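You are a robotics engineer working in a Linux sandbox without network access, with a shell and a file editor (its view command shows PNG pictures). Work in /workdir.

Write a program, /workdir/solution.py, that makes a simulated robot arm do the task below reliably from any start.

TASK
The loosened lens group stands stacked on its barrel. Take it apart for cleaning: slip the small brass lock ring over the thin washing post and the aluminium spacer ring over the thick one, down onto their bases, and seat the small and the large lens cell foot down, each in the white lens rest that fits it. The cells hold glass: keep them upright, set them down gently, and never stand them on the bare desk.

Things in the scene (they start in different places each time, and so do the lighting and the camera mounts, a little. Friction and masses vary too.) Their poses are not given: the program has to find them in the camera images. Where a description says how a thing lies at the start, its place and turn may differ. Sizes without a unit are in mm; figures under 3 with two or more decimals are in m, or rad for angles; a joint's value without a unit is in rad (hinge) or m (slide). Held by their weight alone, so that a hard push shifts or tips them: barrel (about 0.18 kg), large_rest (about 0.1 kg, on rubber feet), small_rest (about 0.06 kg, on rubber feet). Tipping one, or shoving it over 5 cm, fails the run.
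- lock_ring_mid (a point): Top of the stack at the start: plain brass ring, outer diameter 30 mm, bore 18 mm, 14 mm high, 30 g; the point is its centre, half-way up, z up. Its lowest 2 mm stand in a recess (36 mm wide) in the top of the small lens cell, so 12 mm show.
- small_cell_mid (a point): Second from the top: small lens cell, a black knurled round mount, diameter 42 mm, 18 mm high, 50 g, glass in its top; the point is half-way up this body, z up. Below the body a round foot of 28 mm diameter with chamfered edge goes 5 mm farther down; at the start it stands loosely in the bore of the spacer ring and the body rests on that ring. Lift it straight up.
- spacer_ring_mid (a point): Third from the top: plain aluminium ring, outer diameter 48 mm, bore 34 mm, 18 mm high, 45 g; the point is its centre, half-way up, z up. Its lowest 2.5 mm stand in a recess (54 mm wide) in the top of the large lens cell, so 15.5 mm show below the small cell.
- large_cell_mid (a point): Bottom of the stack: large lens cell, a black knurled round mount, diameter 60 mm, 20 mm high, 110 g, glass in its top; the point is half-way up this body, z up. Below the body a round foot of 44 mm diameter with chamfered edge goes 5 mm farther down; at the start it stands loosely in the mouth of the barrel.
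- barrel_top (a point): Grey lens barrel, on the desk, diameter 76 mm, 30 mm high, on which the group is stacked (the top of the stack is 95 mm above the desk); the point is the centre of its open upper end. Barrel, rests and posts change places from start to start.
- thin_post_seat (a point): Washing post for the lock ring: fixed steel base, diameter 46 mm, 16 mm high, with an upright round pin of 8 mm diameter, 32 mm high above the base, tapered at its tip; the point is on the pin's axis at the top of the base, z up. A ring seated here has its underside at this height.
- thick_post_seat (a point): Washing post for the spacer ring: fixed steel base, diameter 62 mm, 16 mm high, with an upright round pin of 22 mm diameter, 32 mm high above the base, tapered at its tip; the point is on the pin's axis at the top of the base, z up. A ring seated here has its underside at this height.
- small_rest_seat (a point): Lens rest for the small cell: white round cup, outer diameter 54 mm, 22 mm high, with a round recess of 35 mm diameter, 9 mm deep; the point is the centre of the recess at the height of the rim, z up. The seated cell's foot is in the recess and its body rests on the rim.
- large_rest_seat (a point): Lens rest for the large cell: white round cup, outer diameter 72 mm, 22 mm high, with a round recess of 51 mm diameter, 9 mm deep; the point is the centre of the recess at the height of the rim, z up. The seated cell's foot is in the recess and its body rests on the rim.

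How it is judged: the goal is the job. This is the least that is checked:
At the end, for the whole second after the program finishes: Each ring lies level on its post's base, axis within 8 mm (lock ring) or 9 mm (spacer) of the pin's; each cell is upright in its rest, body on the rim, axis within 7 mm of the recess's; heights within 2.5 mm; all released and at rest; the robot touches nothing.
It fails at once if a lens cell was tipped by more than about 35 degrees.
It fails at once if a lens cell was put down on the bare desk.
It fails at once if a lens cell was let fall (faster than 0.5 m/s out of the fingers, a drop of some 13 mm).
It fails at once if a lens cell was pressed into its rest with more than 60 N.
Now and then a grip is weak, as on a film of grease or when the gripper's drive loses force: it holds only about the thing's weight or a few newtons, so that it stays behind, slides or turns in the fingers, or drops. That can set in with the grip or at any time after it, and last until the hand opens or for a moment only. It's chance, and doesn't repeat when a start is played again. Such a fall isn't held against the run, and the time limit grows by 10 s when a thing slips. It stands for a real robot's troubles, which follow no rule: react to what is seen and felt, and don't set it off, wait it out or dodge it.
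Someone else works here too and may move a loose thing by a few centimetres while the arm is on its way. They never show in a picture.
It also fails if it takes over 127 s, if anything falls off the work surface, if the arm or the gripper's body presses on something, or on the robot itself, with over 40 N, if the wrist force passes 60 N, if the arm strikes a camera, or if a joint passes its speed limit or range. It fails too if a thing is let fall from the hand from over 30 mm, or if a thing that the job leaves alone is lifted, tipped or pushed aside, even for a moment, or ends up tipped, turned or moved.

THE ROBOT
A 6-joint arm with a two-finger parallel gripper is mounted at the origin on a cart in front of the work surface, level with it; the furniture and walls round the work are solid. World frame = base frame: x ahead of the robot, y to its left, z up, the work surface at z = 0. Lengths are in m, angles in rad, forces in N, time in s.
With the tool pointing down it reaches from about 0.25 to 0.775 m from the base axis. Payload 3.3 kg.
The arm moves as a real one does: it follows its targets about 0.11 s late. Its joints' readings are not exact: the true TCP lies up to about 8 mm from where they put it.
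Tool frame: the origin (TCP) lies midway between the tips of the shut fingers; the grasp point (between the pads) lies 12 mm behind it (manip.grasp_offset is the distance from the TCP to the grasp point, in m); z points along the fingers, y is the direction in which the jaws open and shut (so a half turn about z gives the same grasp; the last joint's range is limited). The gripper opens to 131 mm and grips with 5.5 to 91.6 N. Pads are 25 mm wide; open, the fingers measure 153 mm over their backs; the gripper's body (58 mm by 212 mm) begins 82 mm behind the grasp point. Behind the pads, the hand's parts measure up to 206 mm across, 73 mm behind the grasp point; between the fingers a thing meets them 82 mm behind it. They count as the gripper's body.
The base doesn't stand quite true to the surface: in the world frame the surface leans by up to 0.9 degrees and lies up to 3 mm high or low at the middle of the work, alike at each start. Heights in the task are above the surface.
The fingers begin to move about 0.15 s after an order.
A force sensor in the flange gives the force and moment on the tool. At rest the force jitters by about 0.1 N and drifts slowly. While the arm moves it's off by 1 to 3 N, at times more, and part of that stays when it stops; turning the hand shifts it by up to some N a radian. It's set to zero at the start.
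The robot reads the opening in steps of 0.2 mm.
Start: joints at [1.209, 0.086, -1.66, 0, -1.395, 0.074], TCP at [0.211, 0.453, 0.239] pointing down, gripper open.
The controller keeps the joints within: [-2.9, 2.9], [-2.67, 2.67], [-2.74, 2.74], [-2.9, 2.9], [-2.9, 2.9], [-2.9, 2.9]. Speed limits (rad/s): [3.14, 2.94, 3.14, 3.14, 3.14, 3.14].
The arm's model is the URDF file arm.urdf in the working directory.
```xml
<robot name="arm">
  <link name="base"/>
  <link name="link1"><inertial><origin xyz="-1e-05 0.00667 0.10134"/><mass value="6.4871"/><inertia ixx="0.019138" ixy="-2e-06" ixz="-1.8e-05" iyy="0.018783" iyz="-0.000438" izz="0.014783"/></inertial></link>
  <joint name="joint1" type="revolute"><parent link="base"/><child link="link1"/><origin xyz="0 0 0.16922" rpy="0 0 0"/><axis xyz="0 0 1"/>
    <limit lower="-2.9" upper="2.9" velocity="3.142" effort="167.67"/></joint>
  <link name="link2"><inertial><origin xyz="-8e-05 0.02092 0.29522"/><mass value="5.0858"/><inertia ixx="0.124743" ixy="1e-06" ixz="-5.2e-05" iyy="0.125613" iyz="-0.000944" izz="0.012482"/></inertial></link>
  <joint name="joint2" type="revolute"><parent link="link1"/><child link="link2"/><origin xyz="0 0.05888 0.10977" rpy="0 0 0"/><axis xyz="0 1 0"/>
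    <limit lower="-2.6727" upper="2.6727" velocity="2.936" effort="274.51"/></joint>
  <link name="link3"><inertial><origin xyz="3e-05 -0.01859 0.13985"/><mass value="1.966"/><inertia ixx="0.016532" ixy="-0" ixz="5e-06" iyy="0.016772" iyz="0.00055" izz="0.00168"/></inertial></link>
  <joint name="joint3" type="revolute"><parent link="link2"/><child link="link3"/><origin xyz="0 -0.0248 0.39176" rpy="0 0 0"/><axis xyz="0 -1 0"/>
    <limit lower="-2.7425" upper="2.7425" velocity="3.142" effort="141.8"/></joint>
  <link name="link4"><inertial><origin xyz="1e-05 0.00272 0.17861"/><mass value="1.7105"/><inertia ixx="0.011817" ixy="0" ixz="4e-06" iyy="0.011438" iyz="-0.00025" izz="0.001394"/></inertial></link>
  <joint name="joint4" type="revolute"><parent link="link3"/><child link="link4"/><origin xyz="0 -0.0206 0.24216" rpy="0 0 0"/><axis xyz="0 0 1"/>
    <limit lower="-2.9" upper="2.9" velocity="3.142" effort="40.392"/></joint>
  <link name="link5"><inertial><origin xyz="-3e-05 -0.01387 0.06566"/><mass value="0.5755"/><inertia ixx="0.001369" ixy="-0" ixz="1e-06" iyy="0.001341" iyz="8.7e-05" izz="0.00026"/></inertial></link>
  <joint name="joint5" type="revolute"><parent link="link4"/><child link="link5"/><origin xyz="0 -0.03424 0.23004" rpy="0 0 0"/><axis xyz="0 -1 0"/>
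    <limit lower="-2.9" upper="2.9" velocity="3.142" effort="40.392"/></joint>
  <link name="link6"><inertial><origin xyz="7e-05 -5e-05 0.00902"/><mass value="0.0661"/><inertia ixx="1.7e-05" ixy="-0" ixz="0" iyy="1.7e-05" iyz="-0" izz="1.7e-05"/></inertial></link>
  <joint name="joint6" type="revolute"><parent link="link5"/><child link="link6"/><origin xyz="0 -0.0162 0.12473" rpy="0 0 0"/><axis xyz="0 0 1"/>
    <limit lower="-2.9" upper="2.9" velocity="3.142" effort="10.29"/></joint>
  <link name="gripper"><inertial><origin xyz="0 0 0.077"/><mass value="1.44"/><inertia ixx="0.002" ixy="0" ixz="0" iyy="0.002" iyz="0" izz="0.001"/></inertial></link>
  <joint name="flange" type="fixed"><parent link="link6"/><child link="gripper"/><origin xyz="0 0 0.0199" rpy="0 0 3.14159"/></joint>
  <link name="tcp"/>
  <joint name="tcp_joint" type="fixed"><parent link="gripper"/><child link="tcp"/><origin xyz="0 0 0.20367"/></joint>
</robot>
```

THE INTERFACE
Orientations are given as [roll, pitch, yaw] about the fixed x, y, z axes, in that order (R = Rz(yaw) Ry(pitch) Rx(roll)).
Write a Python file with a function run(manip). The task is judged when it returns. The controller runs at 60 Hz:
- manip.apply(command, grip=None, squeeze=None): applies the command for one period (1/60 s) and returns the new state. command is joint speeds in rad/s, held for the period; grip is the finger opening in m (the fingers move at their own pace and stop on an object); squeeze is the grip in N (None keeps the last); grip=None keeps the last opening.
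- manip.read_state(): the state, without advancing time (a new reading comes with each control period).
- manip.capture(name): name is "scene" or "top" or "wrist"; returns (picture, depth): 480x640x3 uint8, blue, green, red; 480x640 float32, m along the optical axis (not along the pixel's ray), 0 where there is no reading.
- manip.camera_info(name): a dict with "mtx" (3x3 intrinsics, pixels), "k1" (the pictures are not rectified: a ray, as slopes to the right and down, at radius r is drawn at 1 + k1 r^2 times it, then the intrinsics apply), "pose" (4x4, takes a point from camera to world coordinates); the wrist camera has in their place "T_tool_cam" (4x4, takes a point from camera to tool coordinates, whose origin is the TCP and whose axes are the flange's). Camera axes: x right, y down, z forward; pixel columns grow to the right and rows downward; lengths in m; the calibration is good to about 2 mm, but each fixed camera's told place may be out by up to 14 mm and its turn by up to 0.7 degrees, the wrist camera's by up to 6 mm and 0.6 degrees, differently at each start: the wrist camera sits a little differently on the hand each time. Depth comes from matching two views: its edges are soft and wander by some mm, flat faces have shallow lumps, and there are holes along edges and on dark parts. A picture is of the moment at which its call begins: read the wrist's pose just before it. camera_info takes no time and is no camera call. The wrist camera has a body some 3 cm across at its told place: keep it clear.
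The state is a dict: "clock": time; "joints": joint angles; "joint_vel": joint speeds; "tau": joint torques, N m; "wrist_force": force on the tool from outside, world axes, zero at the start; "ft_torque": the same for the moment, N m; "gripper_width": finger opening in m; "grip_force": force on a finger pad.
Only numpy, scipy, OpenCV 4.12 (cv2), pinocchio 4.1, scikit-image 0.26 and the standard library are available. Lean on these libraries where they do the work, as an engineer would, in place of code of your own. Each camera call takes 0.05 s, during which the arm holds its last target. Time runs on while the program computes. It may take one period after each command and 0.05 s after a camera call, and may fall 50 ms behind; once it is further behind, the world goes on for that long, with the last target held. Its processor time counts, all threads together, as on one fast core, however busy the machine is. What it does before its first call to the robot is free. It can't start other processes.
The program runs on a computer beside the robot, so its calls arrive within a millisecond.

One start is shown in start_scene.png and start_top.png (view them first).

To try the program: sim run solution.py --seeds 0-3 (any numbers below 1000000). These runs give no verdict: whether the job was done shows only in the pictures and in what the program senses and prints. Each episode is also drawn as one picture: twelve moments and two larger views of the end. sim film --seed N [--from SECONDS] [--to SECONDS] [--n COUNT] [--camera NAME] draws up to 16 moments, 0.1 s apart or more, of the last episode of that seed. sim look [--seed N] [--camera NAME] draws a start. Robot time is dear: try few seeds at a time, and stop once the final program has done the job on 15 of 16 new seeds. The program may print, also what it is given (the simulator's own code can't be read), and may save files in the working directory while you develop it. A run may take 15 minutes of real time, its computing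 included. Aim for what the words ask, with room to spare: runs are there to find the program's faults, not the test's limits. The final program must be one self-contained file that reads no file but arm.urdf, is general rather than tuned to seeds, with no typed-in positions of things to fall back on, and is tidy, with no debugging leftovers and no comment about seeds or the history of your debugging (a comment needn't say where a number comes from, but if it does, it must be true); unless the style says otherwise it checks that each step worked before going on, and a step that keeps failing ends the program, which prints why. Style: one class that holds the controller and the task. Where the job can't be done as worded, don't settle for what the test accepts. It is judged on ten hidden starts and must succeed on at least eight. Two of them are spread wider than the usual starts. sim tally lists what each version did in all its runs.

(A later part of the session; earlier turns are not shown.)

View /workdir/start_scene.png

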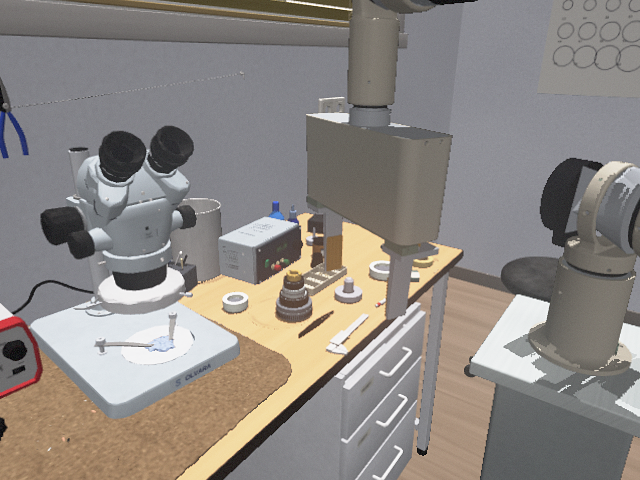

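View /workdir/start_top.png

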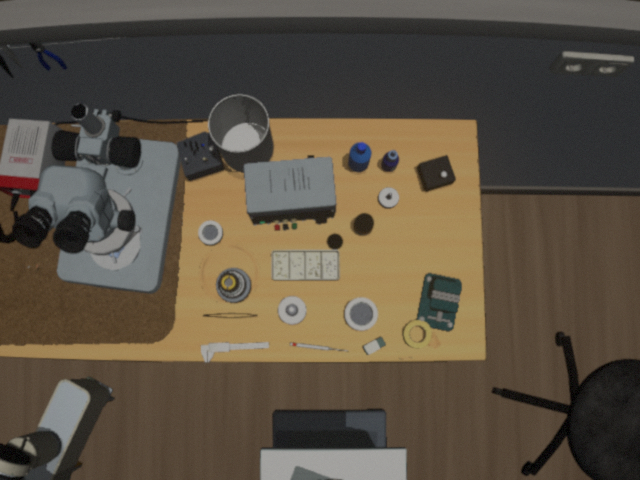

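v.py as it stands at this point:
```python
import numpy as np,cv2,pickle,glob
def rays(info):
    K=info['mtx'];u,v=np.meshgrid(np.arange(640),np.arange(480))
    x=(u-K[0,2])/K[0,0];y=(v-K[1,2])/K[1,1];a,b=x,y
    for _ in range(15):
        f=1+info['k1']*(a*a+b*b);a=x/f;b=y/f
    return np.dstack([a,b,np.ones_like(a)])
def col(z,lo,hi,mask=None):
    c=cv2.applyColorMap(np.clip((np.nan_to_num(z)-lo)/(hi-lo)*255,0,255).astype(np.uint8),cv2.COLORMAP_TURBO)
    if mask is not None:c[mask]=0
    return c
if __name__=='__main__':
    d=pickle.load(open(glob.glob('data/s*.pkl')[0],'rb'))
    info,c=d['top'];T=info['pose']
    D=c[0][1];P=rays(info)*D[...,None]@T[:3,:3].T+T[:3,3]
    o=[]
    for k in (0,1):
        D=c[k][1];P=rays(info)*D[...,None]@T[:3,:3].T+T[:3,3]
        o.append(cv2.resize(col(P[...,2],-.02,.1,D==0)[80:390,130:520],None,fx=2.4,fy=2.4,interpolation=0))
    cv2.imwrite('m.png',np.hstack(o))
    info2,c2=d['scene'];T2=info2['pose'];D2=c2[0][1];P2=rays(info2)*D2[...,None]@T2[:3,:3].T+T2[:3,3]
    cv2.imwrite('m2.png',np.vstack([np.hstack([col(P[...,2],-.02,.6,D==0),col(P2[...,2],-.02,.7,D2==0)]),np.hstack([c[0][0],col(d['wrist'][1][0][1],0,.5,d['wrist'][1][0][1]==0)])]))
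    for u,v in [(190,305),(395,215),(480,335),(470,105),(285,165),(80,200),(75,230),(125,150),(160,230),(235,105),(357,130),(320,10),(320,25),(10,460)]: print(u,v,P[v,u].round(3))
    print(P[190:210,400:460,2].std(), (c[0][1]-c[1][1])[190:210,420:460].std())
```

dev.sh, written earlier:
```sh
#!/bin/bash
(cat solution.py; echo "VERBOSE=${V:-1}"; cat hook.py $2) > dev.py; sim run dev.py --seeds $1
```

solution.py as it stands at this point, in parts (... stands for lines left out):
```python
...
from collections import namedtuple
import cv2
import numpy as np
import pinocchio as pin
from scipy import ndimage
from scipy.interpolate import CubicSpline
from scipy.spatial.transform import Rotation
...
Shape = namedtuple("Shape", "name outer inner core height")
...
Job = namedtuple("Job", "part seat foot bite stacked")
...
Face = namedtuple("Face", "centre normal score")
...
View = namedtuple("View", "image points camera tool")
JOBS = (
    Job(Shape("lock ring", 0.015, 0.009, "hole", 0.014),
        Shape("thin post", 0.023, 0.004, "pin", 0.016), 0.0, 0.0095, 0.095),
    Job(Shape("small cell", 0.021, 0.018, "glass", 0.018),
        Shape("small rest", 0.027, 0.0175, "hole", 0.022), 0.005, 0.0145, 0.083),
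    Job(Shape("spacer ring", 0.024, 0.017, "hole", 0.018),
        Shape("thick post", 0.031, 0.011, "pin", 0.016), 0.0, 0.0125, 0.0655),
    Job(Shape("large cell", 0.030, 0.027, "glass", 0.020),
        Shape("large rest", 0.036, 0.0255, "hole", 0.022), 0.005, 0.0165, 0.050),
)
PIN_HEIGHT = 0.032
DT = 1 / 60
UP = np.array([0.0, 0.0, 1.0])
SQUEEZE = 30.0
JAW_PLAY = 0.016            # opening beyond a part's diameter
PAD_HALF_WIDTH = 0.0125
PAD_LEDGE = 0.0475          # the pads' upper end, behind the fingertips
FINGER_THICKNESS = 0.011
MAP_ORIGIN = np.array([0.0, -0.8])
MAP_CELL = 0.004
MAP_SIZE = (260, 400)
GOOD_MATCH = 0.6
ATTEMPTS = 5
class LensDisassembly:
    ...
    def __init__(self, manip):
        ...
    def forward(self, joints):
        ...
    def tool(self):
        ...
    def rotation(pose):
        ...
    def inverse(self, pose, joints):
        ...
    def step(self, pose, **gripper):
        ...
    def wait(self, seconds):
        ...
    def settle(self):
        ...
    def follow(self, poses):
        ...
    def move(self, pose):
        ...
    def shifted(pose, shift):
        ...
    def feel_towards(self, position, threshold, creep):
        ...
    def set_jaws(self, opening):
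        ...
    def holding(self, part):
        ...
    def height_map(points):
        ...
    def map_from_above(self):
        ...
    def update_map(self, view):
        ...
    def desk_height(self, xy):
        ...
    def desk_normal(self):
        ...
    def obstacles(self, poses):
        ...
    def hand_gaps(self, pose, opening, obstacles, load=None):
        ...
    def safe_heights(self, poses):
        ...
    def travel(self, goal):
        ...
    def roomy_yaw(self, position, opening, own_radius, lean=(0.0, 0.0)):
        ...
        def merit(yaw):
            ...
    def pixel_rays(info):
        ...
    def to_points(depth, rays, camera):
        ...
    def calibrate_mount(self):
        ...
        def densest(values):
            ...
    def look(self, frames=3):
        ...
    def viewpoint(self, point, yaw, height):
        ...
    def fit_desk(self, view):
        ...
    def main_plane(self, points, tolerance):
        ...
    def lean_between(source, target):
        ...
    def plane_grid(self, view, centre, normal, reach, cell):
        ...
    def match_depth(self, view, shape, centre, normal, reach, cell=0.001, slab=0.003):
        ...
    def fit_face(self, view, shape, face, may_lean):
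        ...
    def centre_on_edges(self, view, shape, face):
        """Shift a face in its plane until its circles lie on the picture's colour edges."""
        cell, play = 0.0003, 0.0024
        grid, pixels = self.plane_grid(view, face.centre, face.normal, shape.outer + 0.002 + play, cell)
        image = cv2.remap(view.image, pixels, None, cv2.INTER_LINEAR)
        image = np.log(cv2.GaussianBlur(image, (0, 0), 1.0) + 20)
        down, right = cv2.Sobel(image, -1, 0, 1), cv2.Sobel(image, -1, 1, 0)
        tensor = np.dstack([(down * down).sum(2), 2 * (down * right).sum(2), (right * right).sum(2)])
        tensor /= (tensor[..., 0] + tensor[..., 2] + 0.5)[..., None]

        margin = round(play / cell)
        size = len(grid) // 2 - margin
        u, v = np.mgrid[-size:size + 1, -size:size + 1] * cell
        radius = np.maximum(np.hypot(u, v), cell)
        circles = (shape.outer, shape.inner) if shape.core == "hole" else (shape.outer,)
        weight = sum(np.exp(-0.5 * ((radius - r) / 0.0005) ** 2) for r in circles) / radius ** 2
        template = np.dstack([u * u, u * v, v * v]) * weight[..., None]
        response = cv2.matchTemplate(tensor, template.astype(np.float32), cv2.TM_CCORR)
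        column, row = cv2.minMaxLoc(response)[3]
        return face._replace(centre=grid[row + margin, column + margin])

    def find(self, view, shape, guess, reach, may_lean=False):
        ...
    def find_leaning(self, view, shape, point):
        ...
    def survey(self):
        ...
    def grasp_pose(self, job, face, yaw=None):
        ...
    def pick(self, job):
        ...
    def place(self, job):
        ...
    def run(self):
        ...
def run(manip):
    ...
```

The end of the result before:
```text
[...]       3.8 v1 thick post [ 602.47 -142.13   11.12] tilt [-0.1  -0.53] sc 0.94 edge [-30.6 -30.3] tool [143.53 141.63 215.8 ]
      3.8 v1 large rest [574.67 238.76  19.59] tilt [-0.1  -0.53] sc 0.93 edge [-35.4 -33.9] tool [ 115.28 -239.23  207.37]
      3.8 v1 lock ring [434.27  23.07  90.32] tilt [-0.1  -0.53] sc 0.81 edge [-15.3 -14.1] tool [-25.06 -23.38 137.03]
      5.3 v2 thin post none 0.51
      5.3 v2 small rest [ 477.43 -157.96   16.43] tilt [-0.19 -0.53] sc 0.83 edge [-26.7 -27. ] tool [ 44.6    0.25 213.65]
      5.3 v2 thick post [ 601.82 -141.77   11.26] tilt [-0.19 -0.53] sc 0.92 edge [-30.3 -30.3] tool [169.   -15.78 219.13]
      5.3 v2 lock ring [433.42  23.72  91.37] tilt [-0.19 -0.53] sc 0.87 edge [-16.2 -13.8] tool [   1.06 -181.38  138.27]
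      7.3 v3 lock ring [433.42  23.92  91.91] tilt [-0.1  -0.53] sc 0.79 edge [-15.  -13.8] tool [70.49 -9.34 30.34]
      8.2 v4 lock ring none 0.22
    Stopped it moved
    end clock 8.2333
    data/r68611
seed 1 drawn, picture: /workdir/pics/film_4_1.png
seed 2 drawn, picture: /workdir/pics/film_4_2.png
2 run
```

```bash
cd /workdir; sed -i 's/grid\[row + margin, column + margin\]/grid[row + size, column + size]/' solution.py
cat > touch.py <<'E'

def survey(s):
    LensDisassembly.survey(s)
    sh=JOBS[2].seat;f=s.faces[sh];s.step(s.pose,grip=0.0)
    s.travel(s.viewpoint(f.centre,0,.05));f=s.find(s.look(),sh,f,.02)
    s.travel(np.r_[f.centre+.045*UP,0,0,0]);c=s.feel_towards(f.centre+.025*UP,1.5,.012)
    print('TOUCH',c,(s.tool()[2,3]-f.centre[2]-.032)*1000,s.state['wrist_force'])
    s.move(s.shifted(s.pose,.02*UP))
Dev.survey=survey
E
./dev.sh 1-2 touch.py
```

```text
seed 1: ran (59.7 s, 1.03 s of it while the program computed)
  peaks (forces smoothed over 0.04 s; joint_speed as a share of its limit): {'wrist_N': 11.49, 'joint_speed': 0.49}
  printed:
    cal [2.05 4.7  1.25] [2.45 4.65 1.55 1.65 4.75 0.95]
      2.4 v0 thin post [430.66 313.56  17.16] tilt [ 0.12 -0.89] sc 0.87 edge [ 0.3 -0.3] tool [  -1.44 -155.34  210.35]
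      2.4 v0 small rest [ 515.65 -104.9    17.05] tilt [ 0.12 -0.89] sc 0.89 edge [ 0.3 -1.8] tool [ 83.25 263.18 210.31]
      2.4 v0 thick post [460.85   8.09  12.47] tilt [ 0.12 -0.89] sc 0.92 edge [-0.  -0.3] tool [ 28.53 150.15 214.9 ]
      2.4 v0 lock ring [553.85 212.27  94.59] tilt [ 0.12 -0.89] sc 0.84 edge [-0.  -0.6] tool [121.76 -54.   132.99]
      3.8 v1 thin post none 0.51
      3.8 v1 small rest [ 513.78 -105.14   17.82] tilt [ 0.06 -0.91] sc 0.86 edge [ 0.6 -0.6] tool [ 54.76 104.74 209.33]
      3.8 v1 thick post [458.98   7.54  13.52] tilt [ 0.06 -0.91] sc 0.90 edge [0.3 0.6] tool [ -0.17  -7.88 213.77]
      3.8 v1 large rest [ 623.78 -128.74   17.53] tilt [ 0.06 -0.91] sc 0.90 edge [ 0.6 -1.2] tool [164.79 128.21 209.34]
      3.8 v1 lock ring [552.08 212.42  95.64] tilt [ 0.06 -0.91] sc 0.83 edge [0.9 1.5] tool [  92.48 -212.86  131.39]
      5.3 v2 thin post none 0.53
      5.3 v2 small rest [ 511.97 -104.55   18.95] tilt [-0.03 -0.9 ] sc 0.82 edge [-0.3  0.6] tool [ 79.2  -53.06 211.14]
      5.3 v2 thick post [457.37   8.04  14.36] tilt [-0.03 -0.9 ] sc 0.92 edge [-0.9 -0.3] tool [  24.76 -165.74  215.39]
      5.3 v2 large rest [ 621.97 -128.65   18.7 ] tilt [-0.03 -0.9 ] sc 0.85 edge [ 1.2 -0. ] tool [189.16 -28.8  211.75]
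      7.5 v3 thick post [459.17   7.26  13.37] tilt [-0.03 -0.9 ] sc 0.92 edge [ 0.3 -0.3] tool [69.28 -3.02 52.29]
    TOUCH True 1.8315648721791007 [-6.14  0.33 10.89]
     12.1 v4 lock ring [553.86 210.35  95.39] tilt [ 0.06 -0.9 ] sc 0.82 edge [0.  0.6] tool [67.12 -3.38 28.57]
     13.0 v5 lock ring [555.06 211.15  95.28] tilt [ 0.06 -0.9 ] sc 0.88 edge [-0.3  0.3] tool [-0.47  0.66 19.83]
     16.9 v6 thin post [431.85 312.46  16.56] tilt [ 0.12 -0.89] sc 0.93 edge [-0.3 -0.6] tool [67.21 -3.08 55.39]
     16.9 v6 lock ring [418.5  246.83  81.18] tilt [0.27 0.62] sc 0.86 edge [ 0.  -0.6] tool [ 0.4  -0.09 -9.34]
     18.0 v7 thin post [432.65 312.76  16.58] tilt [ 0.12 -0.89] sc 0.93 edge [0.3 0.3] tool [ 0.87  0.66 54.41]
     18.0 v7 lock ring [431.8  312.39  80.36] tilt [0.15 0.55] sc 0.87 edge [-0.   0.3] tool [ 0.29 -0.07 -9.37]
    True [ 0.  0. -0.]
     22.0 v8 thin post [431.86 312.46  16.84] tilt [ 0.12 -0.89] sc 0.87 edge [0. 0.] tool [67.02 -4.54 51.27]
     22.0 v8 lock ring [430.66 312.06  30.5 ] tilt [ 0.25 -0.31] sc 0.81 edge [0.3 0.6] tool [66.39 -5.57 37.6 ]
     24.4 v9 small cell [554.56 211.55  83.43] tilt [ 0.06 -0.9 ] sc 0.91 edge [-1.5  0.9] tool [67.69 -3.42 30.07]
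     25.3 v10 small cell [557.26 209.45  83.76] tilt [ 0.06 -0.9 ] sc 0.93 edge [-0.3  0.9] tool [ 2.62  1.2  18.36]
     30.0 v11 small rest [ 513.05 -107.93   18.65] tilt [ 0.12 -0.89] sc 0.86 edge [-0.6 -0. ] tool [71.93  0.02 47.06]
     30.0 v11 small cell [514.86 -36.12  79.96] tilt [ 0.12 -0.09] sc 0.87 edge [0.  0.9] tool [  0.07  -0.03 -14.22]
     31.1 v12 small rest none 0.54
     31.1 v12 small cell [ 512.92 -108.31   61.15] tilt [ 0.17 -0.37] sc 0.88 edge [0.  0.9] tool [  0.09  -0.03 -14.18]
    True [ 0. -0.  0.]
     34.1 v13 small rest none 0.21
     34.1 v13 small cell [ 514.53 -106.16   36.9 ] tilt [-0.41 -1.01] sc 0.95 edge [-0.   0.3] tool [67.13 -3.44 32.44]
     35.9 v14 spacer ring [556.45 208.87  64.76] tilt [ 0.06 -0.9 ] sc 0.79 edge [-0.3 -0.6] tool [67.79 -2.62 32.06]
     36.8 v15 spacer ring [556.56 208.36  65.36] tilt [ 0.06 -0.9 ] sc 0.84 edge [-0.9 -0. ] tool [ 0.67  0.98 18.3 ]
     41.1 v16 thick post [459.87   6.96  13.25] tilt [-0.03 -0.9 ] sc 0.92 edge [ 0.  -0.6] tool [70.71 -2.87 49.96]
     41.1 v16 spacer ring [402.53  49.81  75.54] tilt [-0.02 -0.13] sc 0.86 edge [-1.5  0.6] tool [ -0.76  -0.18 -12.4 ]
     42.2 v17 thick post [459.27   6.15  13.76] tilt [-0.03 -0.9 ] sc 0.92 edge [-0.6 -0.3] tool [-0.72  0.51 55.62]
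     42.2 v17 spacer ring [459.67   6.72  81.74] tilt [-0.17 -0.15] sc 0.86 edge [-1.5  0.6] tool [ -0.77  -0.15 -12.37]
    True [ 0. -0.  0.]
     46.1 v18 thick post [459.87   6.65  13.74] tilt [-0.03 -0.9 ] sc 0.81 edge [ 0.  -0.3] tool [67.22 -1.63 50.68]
     46.1 v18 spacer ring [461.07   7.65  31.16] tilt [ 0. -1.] sc 0.78 edge [-0.3 -0.3] tool [67.57 -3.22 33.26]
     47.6 v19 large cell [555.65 208.97  49.54] tilt [ 0.06 -0.9 ] sc 0.89 edge [-0.9  0.6] tool [67.5  -4.89 26.74]
     48.6 v20 large cell [556.36 206.85  50.27] tilt [ 0.06 -0.9 ] sc 0.94 edge [-0.3 -0.6] tool [ 2.69  0.73 19.98]
     53.8 v21 large rest [ 622.88 -132.07   18.89] tilt [ 0.06 -0.91] sc 0.87 edge [ 0.6 -0.3] tool [68.81  0.45 48.48]
     53.8 v21 large cell [ 560.89 -106.68   84.53] tilt [4.52 0.35] sc 0.86 edge [ 0.3 -0.3] tool [  1.89  -0.31 -17.22]
     55.0 v22 large rest none 0.28
     55.0 v22 large cell [ 623.4  -132.03   63.94] tilt [ 3.92 -2.61] sc 0.86 edge [ 0.6 -1.2] tool [  2.14  -0.64 -17.29]
    True [ 0. -0.  0.]
     58.1 v23 large rest none 0.15
     58.1 v23 large cell [ 620.38 -129.99   38.94] tilt [-0.   -0.83] sc 0.91 edge [-0.   0.6] tool [64.69 -4.46 30.34]
    end clock 58.15
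    data/r81205
seed 2: ran (61.64 s, 0.97 s of it while the program computed)
  peaks (forces smoothed over 0.04 s; joint_speed as a share of its limit): {'wrist_N': 10.15, 'joint_speed': 0.54}; upsets: ['small_rest was moved 19 mm at 6.2 s']
  printed:
    cal [ 3.95 -0.5  -0.6 ] [ 3.65 -0.15 -1.05  4.25 -0.85 -0.15]
      2.4 v0 thin post [535.94 215.09  14.29] tilt [-0.05 -0.5 ] sc 0.85 edge [-0.3  0. ] tool [103.77 -56.79 213.27]
      2.4 v0 small rest none 0.47
      2.4 v0 large rest [610.84 273.98  21.22] tilt [-0.05 -0.5 ] sc 0.89 edge [0.6 0.9] tool [ 178.72 -115.64  206.45]
      2.4 v0 lock ring [449.64  37.99  92.02] tilt [-0.05 -0.5 ] sc 0.83 edge [-0.6 -0.6] tool [ 17.42 120.2  135.36]
      3.8 v1 thin post [535.36 215.25  14.4 ] tilt [-0.1  -0.53] sc 0.87 edge [ 0.3 -2.4] tool [  76.02 -215.68  212.66]
      3.8 v1 small rest [ 504.57 -131.73   17.34] tilt [-0.1  -0.53] sc 0.83 edge [ 0.  -0.9] tool [ 45.61 131.34 209.83]
      3.8 v1 thick post [ 633.07 -111.53   11.64] tilt [-0.1  -0.53] sc 0.94 edge [-0.   0.3] tool [174.1 111.  215.2]
      3.8 v1 large rest [610.36 274.45  21.36] tilt [-0.1  -0.53] sc 0.93 edge [0.3 1.8] tool [ 150.93 -274.96  205.5 ]
      3.8 v1 lock ring [448.86  37.86  91.88] tilt [-0.1  -0.53] sc 0.83 edge [-1.2  1.2] tool [-10.48 -38.18 135.42]
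      5.3 v2 thin post none 0.52
      5.3 v2 small rest [ 504.14 -131.26   17.42] tilt [-0.19 -0.52] sc 0.82 edge [ 0.  -0.3] tool [ 71.31 -26.42 212.7 ]
      5.3 v2 thick post [ 632.74 -111.37   11.95] tilt [-0.19 -0.52] sc 0.93 edge [ 0.6 -0.9] tool [199.92 -46.15 218.5 ]
      5.3 v2 lock ring [448.14  38.43  91.75] tilt [-0.19 -0.52] sc 0.87 edge [-1.5  0.9] tool [  15.75 -196.06  137.92]
      7.3 v3 thick post [ 632.16 -112.64   12.37] tilt [-0.1  -0.53] sc 0.94 edge [ 0.6 -0.6] tool [67.99 -8.16 51.6 ]
    TOUCH True 2.2349856344559065 [-2.79 -0.78  7.43]
     11.4 v4 lock ring [448.84  38.42  92.72] tilt [-0.1  -0.52] sc 0.81 edge [-0.3  0. ] tool [68.99 -8.78 28.89]
     12.7 v5 lock ring [448.54  37.72  92.52] tilt [-0.1  -0.52] sc 0.89 edge [-0.3  0.3] tool [ 0.02  0.52 19.93]
     16.5 v6 thin post [536.26 214.75  15.21] tilt [-0.1  -0.53] sc 0.92 edge [-0.6  0. ] tool [70.98 -8.12 50.51]
     16.5 v6 lock ring [468.44 192.17  75.08] tilt [-0.53  0.57] sc 0.85 edge [-1.5  0. ] tool [ 0.01 -0.01 -9.41]
     17.8 v7 thin post [536.56 214.54  15.38] tilt [-0.1  -0.53] sc 0.93 edge [0.3 0.3] tool [ 0.23  0.69 53.5 ]
     17.8 v7 lock ring [536.51 215.18  78.24] tilt [-0.16  0.47] sc 0.86 edge [-1.2  0. ] tool [ 0.29  0.06 -9.37]
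    True [0. 0. 0.]
     22.1 v8 thin post [536.56 214.74  15.78] tilt [-0.1  -0.53] sc 0.88 edge [ 0.3 -0. ] tool [69.62 -8.44 50.33]
     22.1 v8 lock ring [536.56 215.34  29.45] tilt [-0.21  0.01] sc 0.79 edge [0.3 0.6] tool [69.78 -9.03 36.66]
     23.5 v9 small cell [448.84  34.92  81.03] tilt [-0.1  -0.52] sc 0.92 edge [ 0.3 -1.8] tool [69.89 -4.59 27.95]
     24.3 v10 small cell [450.64  36.42  81.24] tilt [-0.1  -0.52] sc 0.94 edge [ 0.3 -0. ] tool [ 4.16 -1.81 19.06]
     28.6 v11 small rest [ 520.46 -140.04   18.16] tilt [-0.1  -0.53] sc 0.86 edge [ 0.9 -0.3] tool [88.44 -7.28 49.11]
     28.6 v11 small cell [ 438.2  -109.81   81.52] tilt [0.17 0.31] sc 0.89 edge [ 1.2 -0. ] tool [  1.09  -0.52 -14.28]
     29.9 v12 small rest [ 520.46 -140.84   18.3 ] tilt [-0.1  -0.53] sc 0.90 edge [ 0.  -0.3] tool [ 1.35  0.16 27.05]
     29.9 v12 small cell [ 520.79 -140.41   59.65] tilt [0.19 0.19] sc 0.89 edge [ 1.5 -0.3] tool [  1.48  -0.37 -14.3 ]
    True [ 0. -0.  0.]
     33.2 v13 small rest none 0.14
     33.2 v13 small cell [ 518.15 -138.94   36.34] tilt [ 0.15 -0.18] sc 0.95 edge [-0.3  0.6] tool [66.8  -8.58 32.12]
     34.5 v14 spacer ring [447.34  38.83  62.39] tilt [-0.1  -0.52] sc 0.82 edge [-0.3  0.9] tool [ 68.07 -10.42  28.94]
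     35.4 v15 spacer ring [447.64  37.93  62.8 ] tilt [-0.1  -0.52] sc 0.84 edge [-1.2  0.6] tool [-0.63  1.31 19.97]
     39.7 v16 thick post [ 632.26 -112.34   12.53] tilt [-0.1  -0.53] sc 0.93 edge [-0.3 -0.3] tool [68.92 -7.54 50.2 ]
     39.7 v16 spacer ring [ 565.2  -131.66   75.09] tilt [-0.11  0.05] sc 0.87 edge [-0.9 -0.9] tool [ -0.35  -0.17 -12.5 ]
     40.9 v17 thick post [ 632.56 -112.94   12.42] tilt [-0.1  -0.53] sc 0.94 edge [ 0.3 -0.6] tool [ 0.19 -0.38 56.52]
     40.9 v17 spacer ring [ 632.17 -113.04   81.47] tilt [ 0.08 -0.03] sc 0.87 edge [-0.3  0.3] tool [ -0.25  -0.35 -12.53]
    True [ 0. -0.  0.]
     45.2 v18 thick post [ 632.26 -112.35   13.04] tilt [-0.1  -0.53] sc 0.82 edge [0. 0.] tool [69.34 -8.75 50.58]
     45.2 v18 spacer ring [ 632.66 -111.44   30.47] tilt [-0.18 -0.16] sc 0.82 edge [-0.6  0.9] tool [69.93 -9.56 33.15]
     47.1 v19 large cell [447.64  37.93  47.19] tilt [-0.1  -0.52] sc 0.91 edge [0. 0.] tool [70.4  -9.15 29.62]
     48.2 v20 large cell [448.84  37.32  47.6 ] tilt [-0.1  -0.52] sc 0.94 edge [-0.3 -0.6] tool [ 1.1   0.72 19.9 ]
     54.0 v21 large rest [610.96 272.05  21.22] tilt [-0.1  -0.53] sc 0.81 edge [ 0.6 -0.9] tool [ 72.5   -7.65 294.49]
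     54.0 v21 large cell [564.47 326.63 333.24] tilt [ 3.5  -3.12] sc 0.87 edge [0.3 0.6] tool [  1.26  -0.17 -17.54]
     56.6 v22 large rest none 0.33
     56.6 v22 large cell [612.11 271.9   68.83] tilt [ 2.93 -3.59] sc 0.87 edge [1.2 0. ] tool [  1.55  -0.51 -17.42]
    True [ 0. -0.  0.]
     60.1 v23 large rest none 0.16
     60.1 v23 large cell [608.59 274.14  41.58] tilt [ 0.72 -0.35] sc 0.87 edge [ 0.6 -0.9] tool [ 68.38  -7.16 273.59]
    end clock 60.1083
    data/r68611
seed 1 drawn, picture: /workdir/pics/film_6_1.png
seed 2 drawn, picture: /workdir/pics/film_6_2.png
2 run
```

View /workdir/pics/film_6_2.png

```bash
cd /workdir; cat > off.py <<'E'
import pickle,sys,numpy as np,cv2
from solution import *
from v import col
np.set_printoptions(precision=2,suppress=True,linewidth=200,threshold=100000)
def load(tag):
    lens,mount,log,finds,heights,tall,desk=pickle.load(open(f'data/{tag}/log.pkl','rb'))
    class M:
        def read_state(s):return dict(joints=np.array([1.209,.086,-1.66,0,-1.395,.074]),gripper_width=.05)
        def camera_info(s,n):return lens
    d=LensDisassembly(M());d.mount=mount;d.heights=heights;d.tall=tall;d.desk=desk;d.log=log;d.finds=finds
    def view(i):
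        im,z,c,t=pickle.load(open(f'data/{tag}/v{i}.pkl','rb'))
        im=np.vstack([im,np.zeros((140,640,3))]).astype(np.float32);z=np.vstack([np.nan_to_num(z),np.full((140,640),.07)])
        return View(im,d.to_points(z,d.rays,c),c,t)
    d.view=view;return d
def tile(d,n,sh,f,R=.05):
    v=d.view(n);g,px=d.plane_grid(v,f.centre,f.normal,R,R/150)
    im=cv2.remap(v.image,px,None,1);im=(255*(im/255)**.7).astype(np.uint8);h=(cv2.remap(v.points,px,None,0)-f.centre)@f.normal
    c=col(h,-.008,.004,np.isnan(h))
    for a in np.arange(0,6.28,.2):
        for x in (im,c):cv2.circle(x,(round(150+sh.outer/R*150*np.cos(a)),round(150+sh.outer/R*150*np.sin(a))),1,(255,0,255),-1)
    cv2.putText(im,f'{n} {sh.name}',(3,15),0,.5,(255,255,255));return np.hstack([im,c])
def sheet(ts,name='m.png'):
    while len(ts)%3:ts.append(ts[0]*0)
    cv2.imwrite(name,np.vstack([np.hstack(ts[i:i+3]) for i in range(0,len(ts),3)]))
if __name__=='__main__':
    d=load(sys.argv[1]);ns=list(map(int,sys.argv[2:]))
    sheet([tile(d,n,Shape(*sh),Face(*(f or g))) for n,sh,g,r,f in d.finds if n in ns])
E
python3 off.py r81205 9 10 12 13 14 19 20 21 22 23
python3 -c "
from off import *
d=load('r81205');L=d.log.copy();L[:,1:4]*=1000;L[:,5:8]*=1000;L[:,11]*=1000
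print(L[(L[:,0]>9.2)&(L[:,0]<10.2)][::2][:,[0,3,7,8,9,10]])
print(L[(L[:,0]>49.8)&(L[:,0]<52)][::4][:,[0,3,7,8,9,10,11,12]])
print(L[(L[:,0]>55)&(L[:,0]<57.4)][::4][:,[0,3,7,8,9,10,11,12]])
d=load('r68611');cv2.imwrite('m2.png',cv2.resize(np.vstack([col(d.heights,0,.13),col(d.tall,0,.5)])[::-1,::-1],None,fx=2.5,fy=2.5,interpolation=0))
"
```

View /workdir/m.png

View /workdir/m2.png

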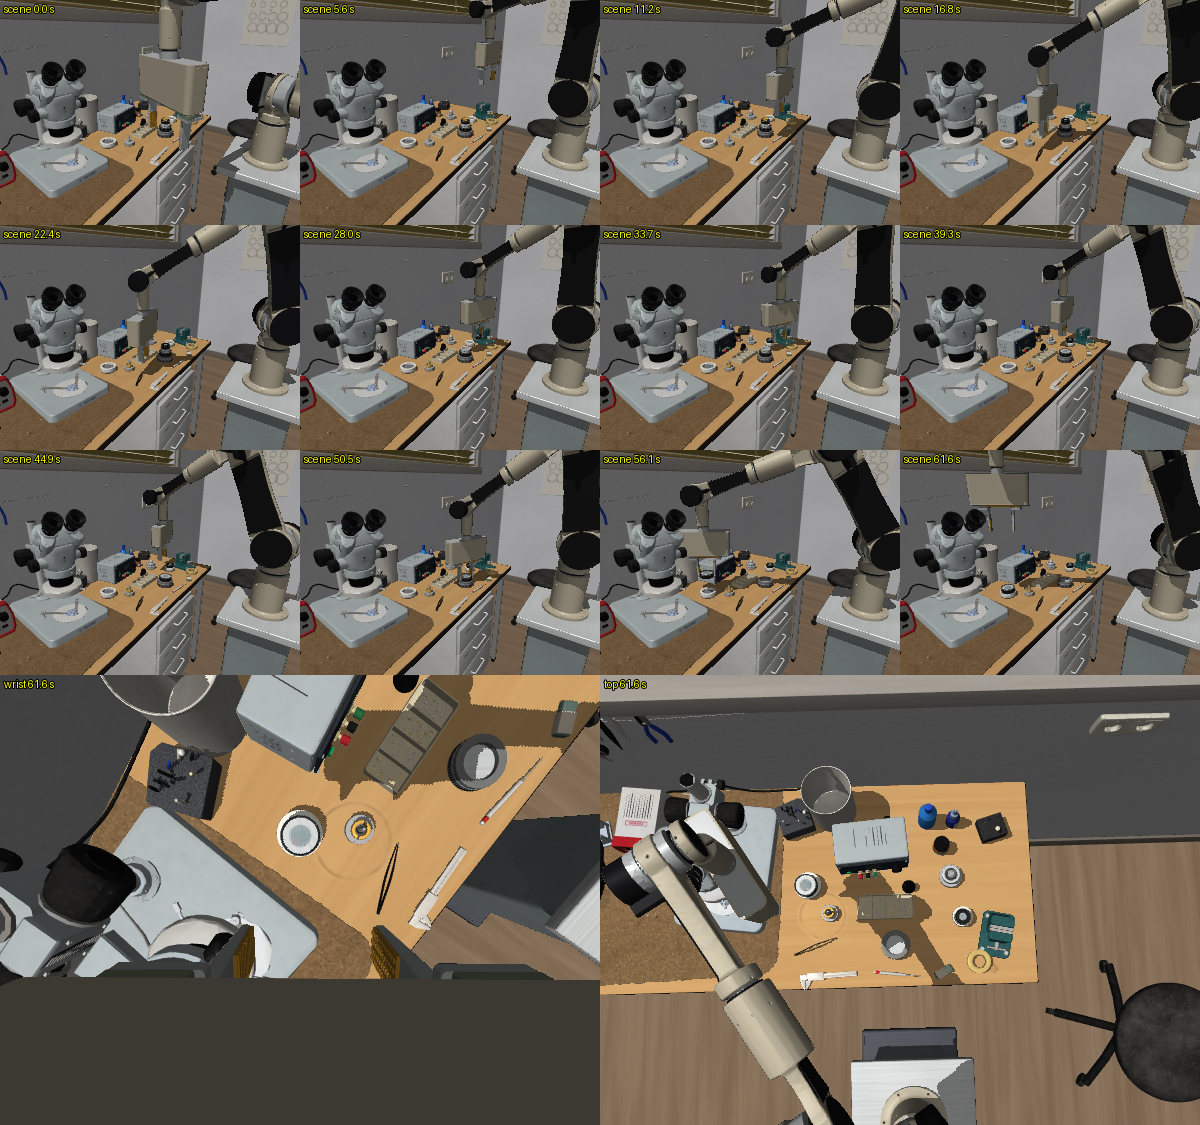

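```text
[[ 9.21 51.13 57.53 -4.47 -0.17  0.69]
 [ 9.24 50.61 55.8  -4.34  0.11  0.03]
 [ 9.28 50.33 54.22 -4.73  0.16 -0.41]
 [ 9.31 50.1  52.91 -4.49  0.14 -0.35]
 [ 9.34 49.87 51.93 -4.84 -0.39 -0.08]
 [ 9.38 49.63 51.25 -4.81 -0.94  0.04]
 [ 9.41 49.4  50.82 -4.55 -0.02  0.08]
 [ 9.44 49.17 50.54 -4.7  -0.32  0.14]
 [ 9.47 48.93 50.34 -4.35 -0.41  0.36]
 [ 9.51 48.7  50.16 -4.44 -0.36  0.25]
 [ 9.54 48.47 49.96 -4.28 -0.05  0.21]
 [ 9.57 48.23 49.74 -4.34 -0.06  0.65]
 [ 9.61 48.   49.49 -4.51 -0.04  0.53]
 [ 9.64 47.77 49.22 -4.33 -0.31  0.35]
 [ 9.68 47.53 48.93 -4.13  0.03  0.31]
 [ 9.71 47.3  48.65 -4.32  0.05  0.46]
 [ 9.74 47.07 48.36 -4.35 -0.18  1.  ]
 [ 9.78 46.83 48.08 -4.84 -0.11  0.64]
 [ 9.81 46.6  47.81 -4.63 -0.35  0.58]
 [ 9.84 46.37 47.55 -4.67 -0.21  0.56]
 [ 9.88 46.13 47.33 -5.12  0.02  4.37]
 [ 9.91 46.4  47.23 -6.13 -0.04  9.48]
 [ 9.94 46.53 47.2  -6.14  0.33 10.89]
 [ 9.97 46.8  47.21 -6.02  0.37 10.84]
 [10.01 48.3  47.21 -6.06  0.18 10.82]
 [10.04 51.32 47.21 -5.93 -0.09 10.86]
 [10.07 55.43 47.21 -5.93  0.08 10.53]
 [10.11 59.77 47.49 -2.36  0.07  0.3 ]
 [10.14 63.42 48.48 -3.12 -0.63 -0.72]
 [10.18 65.7  50.56 -4.72  0.05 -1.14]]
[[49.81 38.63 42.57 -6.64  2.98  0.63 75.94  0.  ]
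 [49.88 36.3  40.21 -6.97  2.98  0.5  75.94  0.  ]
 [49.94 34.54 37.91 -7.    3.27  0.56 75.94  0.  ]
 [50.01 33.77 35.82 -6.68  3.5   0.27 75.94  0.  ]
 [50.08 33.77 34.4  -6.84  3.29  0.13 75.94  0.  ]
 [50.14 33.77 33.94 -6.85  3.06  0.68 75.94  0.  ]
 [50.21 33.77 33.92 -7.09  3.08  0.75 75.94  0.  ]
 [50.27 33.77 33.93 -6.75  3.12  0.7  75.94  0.  ]
 [50.34 33.77 33.93 -6.85  3.06  0.41 70.9   0.  ]
 [50.41 33.77 33.92 -6.71  3.08  0.4  59.64 30.18]
 [50.48 33.77 33.92 -6.89  3.26  0.26 59.64 30.  ]
 [50.54 33.77 33.92 -6.99  3.28  0.19 59.64 30.  ]
 [50.61 34.04 33.92 -6.72  2.86  0.53 59.64 30.  ]
 [50.67 36.42 33.92 -7.01  3.29  0.25 59.64 30.  ]
 [50.74 41.68 33.93 -6.79  3.03 -0.53 59.64 30.  ]
 [50.81 48.68 35.23 -6.01  3.64 -2.18 59.64 30.  ]
 [50.88 55.41 39.91 -7.17  3.26 -2.21 59.64 30.  ]
 [50.94 60.   47.79 -6.82  3.45 -0.86 59.64 30.  ]
 [51.01 61.69 55.87 -6.89  3.28  0.03 59.64 30.  ]
 [51.08 61.87 61.16 -6.5   3.37  0.03 59.64 30.  ]
 [51.14 63.82 62.9  -6.69  3.18 -1.11 59.64 30.  ]
 [51.21 68.36 63.27 -7.06  3.35 -2.24 59.64 30.  ]
 [51.27 73.57 65.25 -7.16  3.72 -2.75 59.64 30.  ]
 [51.34 76.93 69.73 -6.99  3.29 -1.54 59.64 30.  ]
 [51.41 77.64 74.9  -6.24  3.52 -0.49 59.64 30.  ]
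 [51.48 77.64 78.22 -6.46  3.44 -0.24 59.64 30.  ]
 [51.54 77.64 79.04 -6.92  2.96 -0.99 59.64 30.  ]
 [51.61 77.64 79.03 -6.82  3.07 -1.57 59.64 30.  ]
 [51.67 77.63 79.03 -7.1   3.54 -1.14 59.64 30.  ]
 [51.74 77.61 79.37 -6.77  4.03 -0.77 59.64 30.  ]
 [51.81 77.58 79.49 -6.49  4.49 -1.05 59.64 30.  ]
 [51.88 77.5  79.1  -6.09  4.13 -0.5  59.64 30.  ]
 [51.94 77.38 78.68 -7.14  3.74 -1.44 59.64 30.  ]]
[[55.12 46.92 46.65 -6.02  1.06 -1.1  59.64 30.  ]
 [55.18 46.37 46.65 -6.01  1.08 -1.1  59.64 30.  ]
 [55.25 44.92 46.65 -6.22  1.34 -1.09 59.64 30.  ]
 [55.32 42.7  46.65 -6.02  1.07 -0.95 59.64 30.  ]
 [55.38 40.37 46.63 -6.61  1.35 -0.46 59.64 30.  ]
 [55.45 38.04 45.8  -5.66  0.88 -0.48 59.64 30.  ]
 [55.52 35.7  43.42 -5.42  0.76 -0.3  59.64 30.  ]
 [55.58 33.37 40.   -5.54  0.81 -0.43 59.64 30.  ]
 [55.65 31.04 36.49 -5.78  0.6  -0.71 59.64 30.  ]
 [55.72 28.7  33.39 -5.91  0.58 -1.21 59.64 30.  ]
 [55.78 26.46 30.7  -5.69  0.43 -0.6  59.64 30.  ]
 [55.85 25.04 28.29 -6.15  0.66 -0.73 59.64 30.  ]
 [55.92 24.46 26.32 -5.93  1.14 -1.08 59.64 30.  ]
 [55.98 24.   25.12 -5.9   0.58 -0.83 59.64 30.  ]
 [56.05 23.53 24.6  -5.65  0.63 -0.55 59.64 30.  ]
 [56.12 23.06 24.33 -5.59  0.93 -0.8  59.64 30.  ]
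 [56.18 22.6  24.01 -5.88  0.93 -0.59 59.64 30.  ]
 [56.25 22.13 23.57 -5.66  0.86  0.11 59.64 30.  ]
 [56.32 22.69 23.39 -6.31  2.34  6.73 59.64 30.  ]
 [56.38 22.69 23.4  -6.7   2.03  6.75 59.64 30.  ]
 [56.45 22.69 23.39 -6.3   2.01  6.74 59.64 30.  ]
 [56.52 22.69 23.28 -6.55  0.49 -0.6  62.16  0.  ]
 [56.58 22.69 23.3  -5.34  1.07  0.57 71.74  0.  ]
 [56.65 22.69 23.29 -5.33  0.81  0.38 74.93  0.  ]
 [56.72 22.69 23.29 -5.82  1.01  0.36 75.77  0.  ]
 [56.78 22.69 23.29 -5.83  0.85 -0.01 75.94  0.  ]
 [56.85 22.69 23.29 -5.95  0.95  0.24 75.94  0.  ]
 [56.92 24.61 23.29 -5.82  0.79  0.23 75.94  0.  ]
 [56.98 31.54 23.29 -5.87  0.9   0.33 75.94  0.  ]
 [57.05 37.52 24.22 -5.1   0.19 -1.02 75.94  0.  ]
 [57.12 38.43 28.27 -6.52  0.49 -0.41 75.94  0.  ]
 [57.18 38.47 33.36 -5.97  1.42  0.55 75.94  0.  ]
 [57.25 40.23 36.95 -4.7   0.68 -0.37 75.94  0.  ]
 [57.32 46.48 39.93 -3.1   0.25 -0.7  75.94  0.  ]
 [57.38 54.16 43.33 -4.91 -0.4  -0.05 75.94  0.  ]]
```

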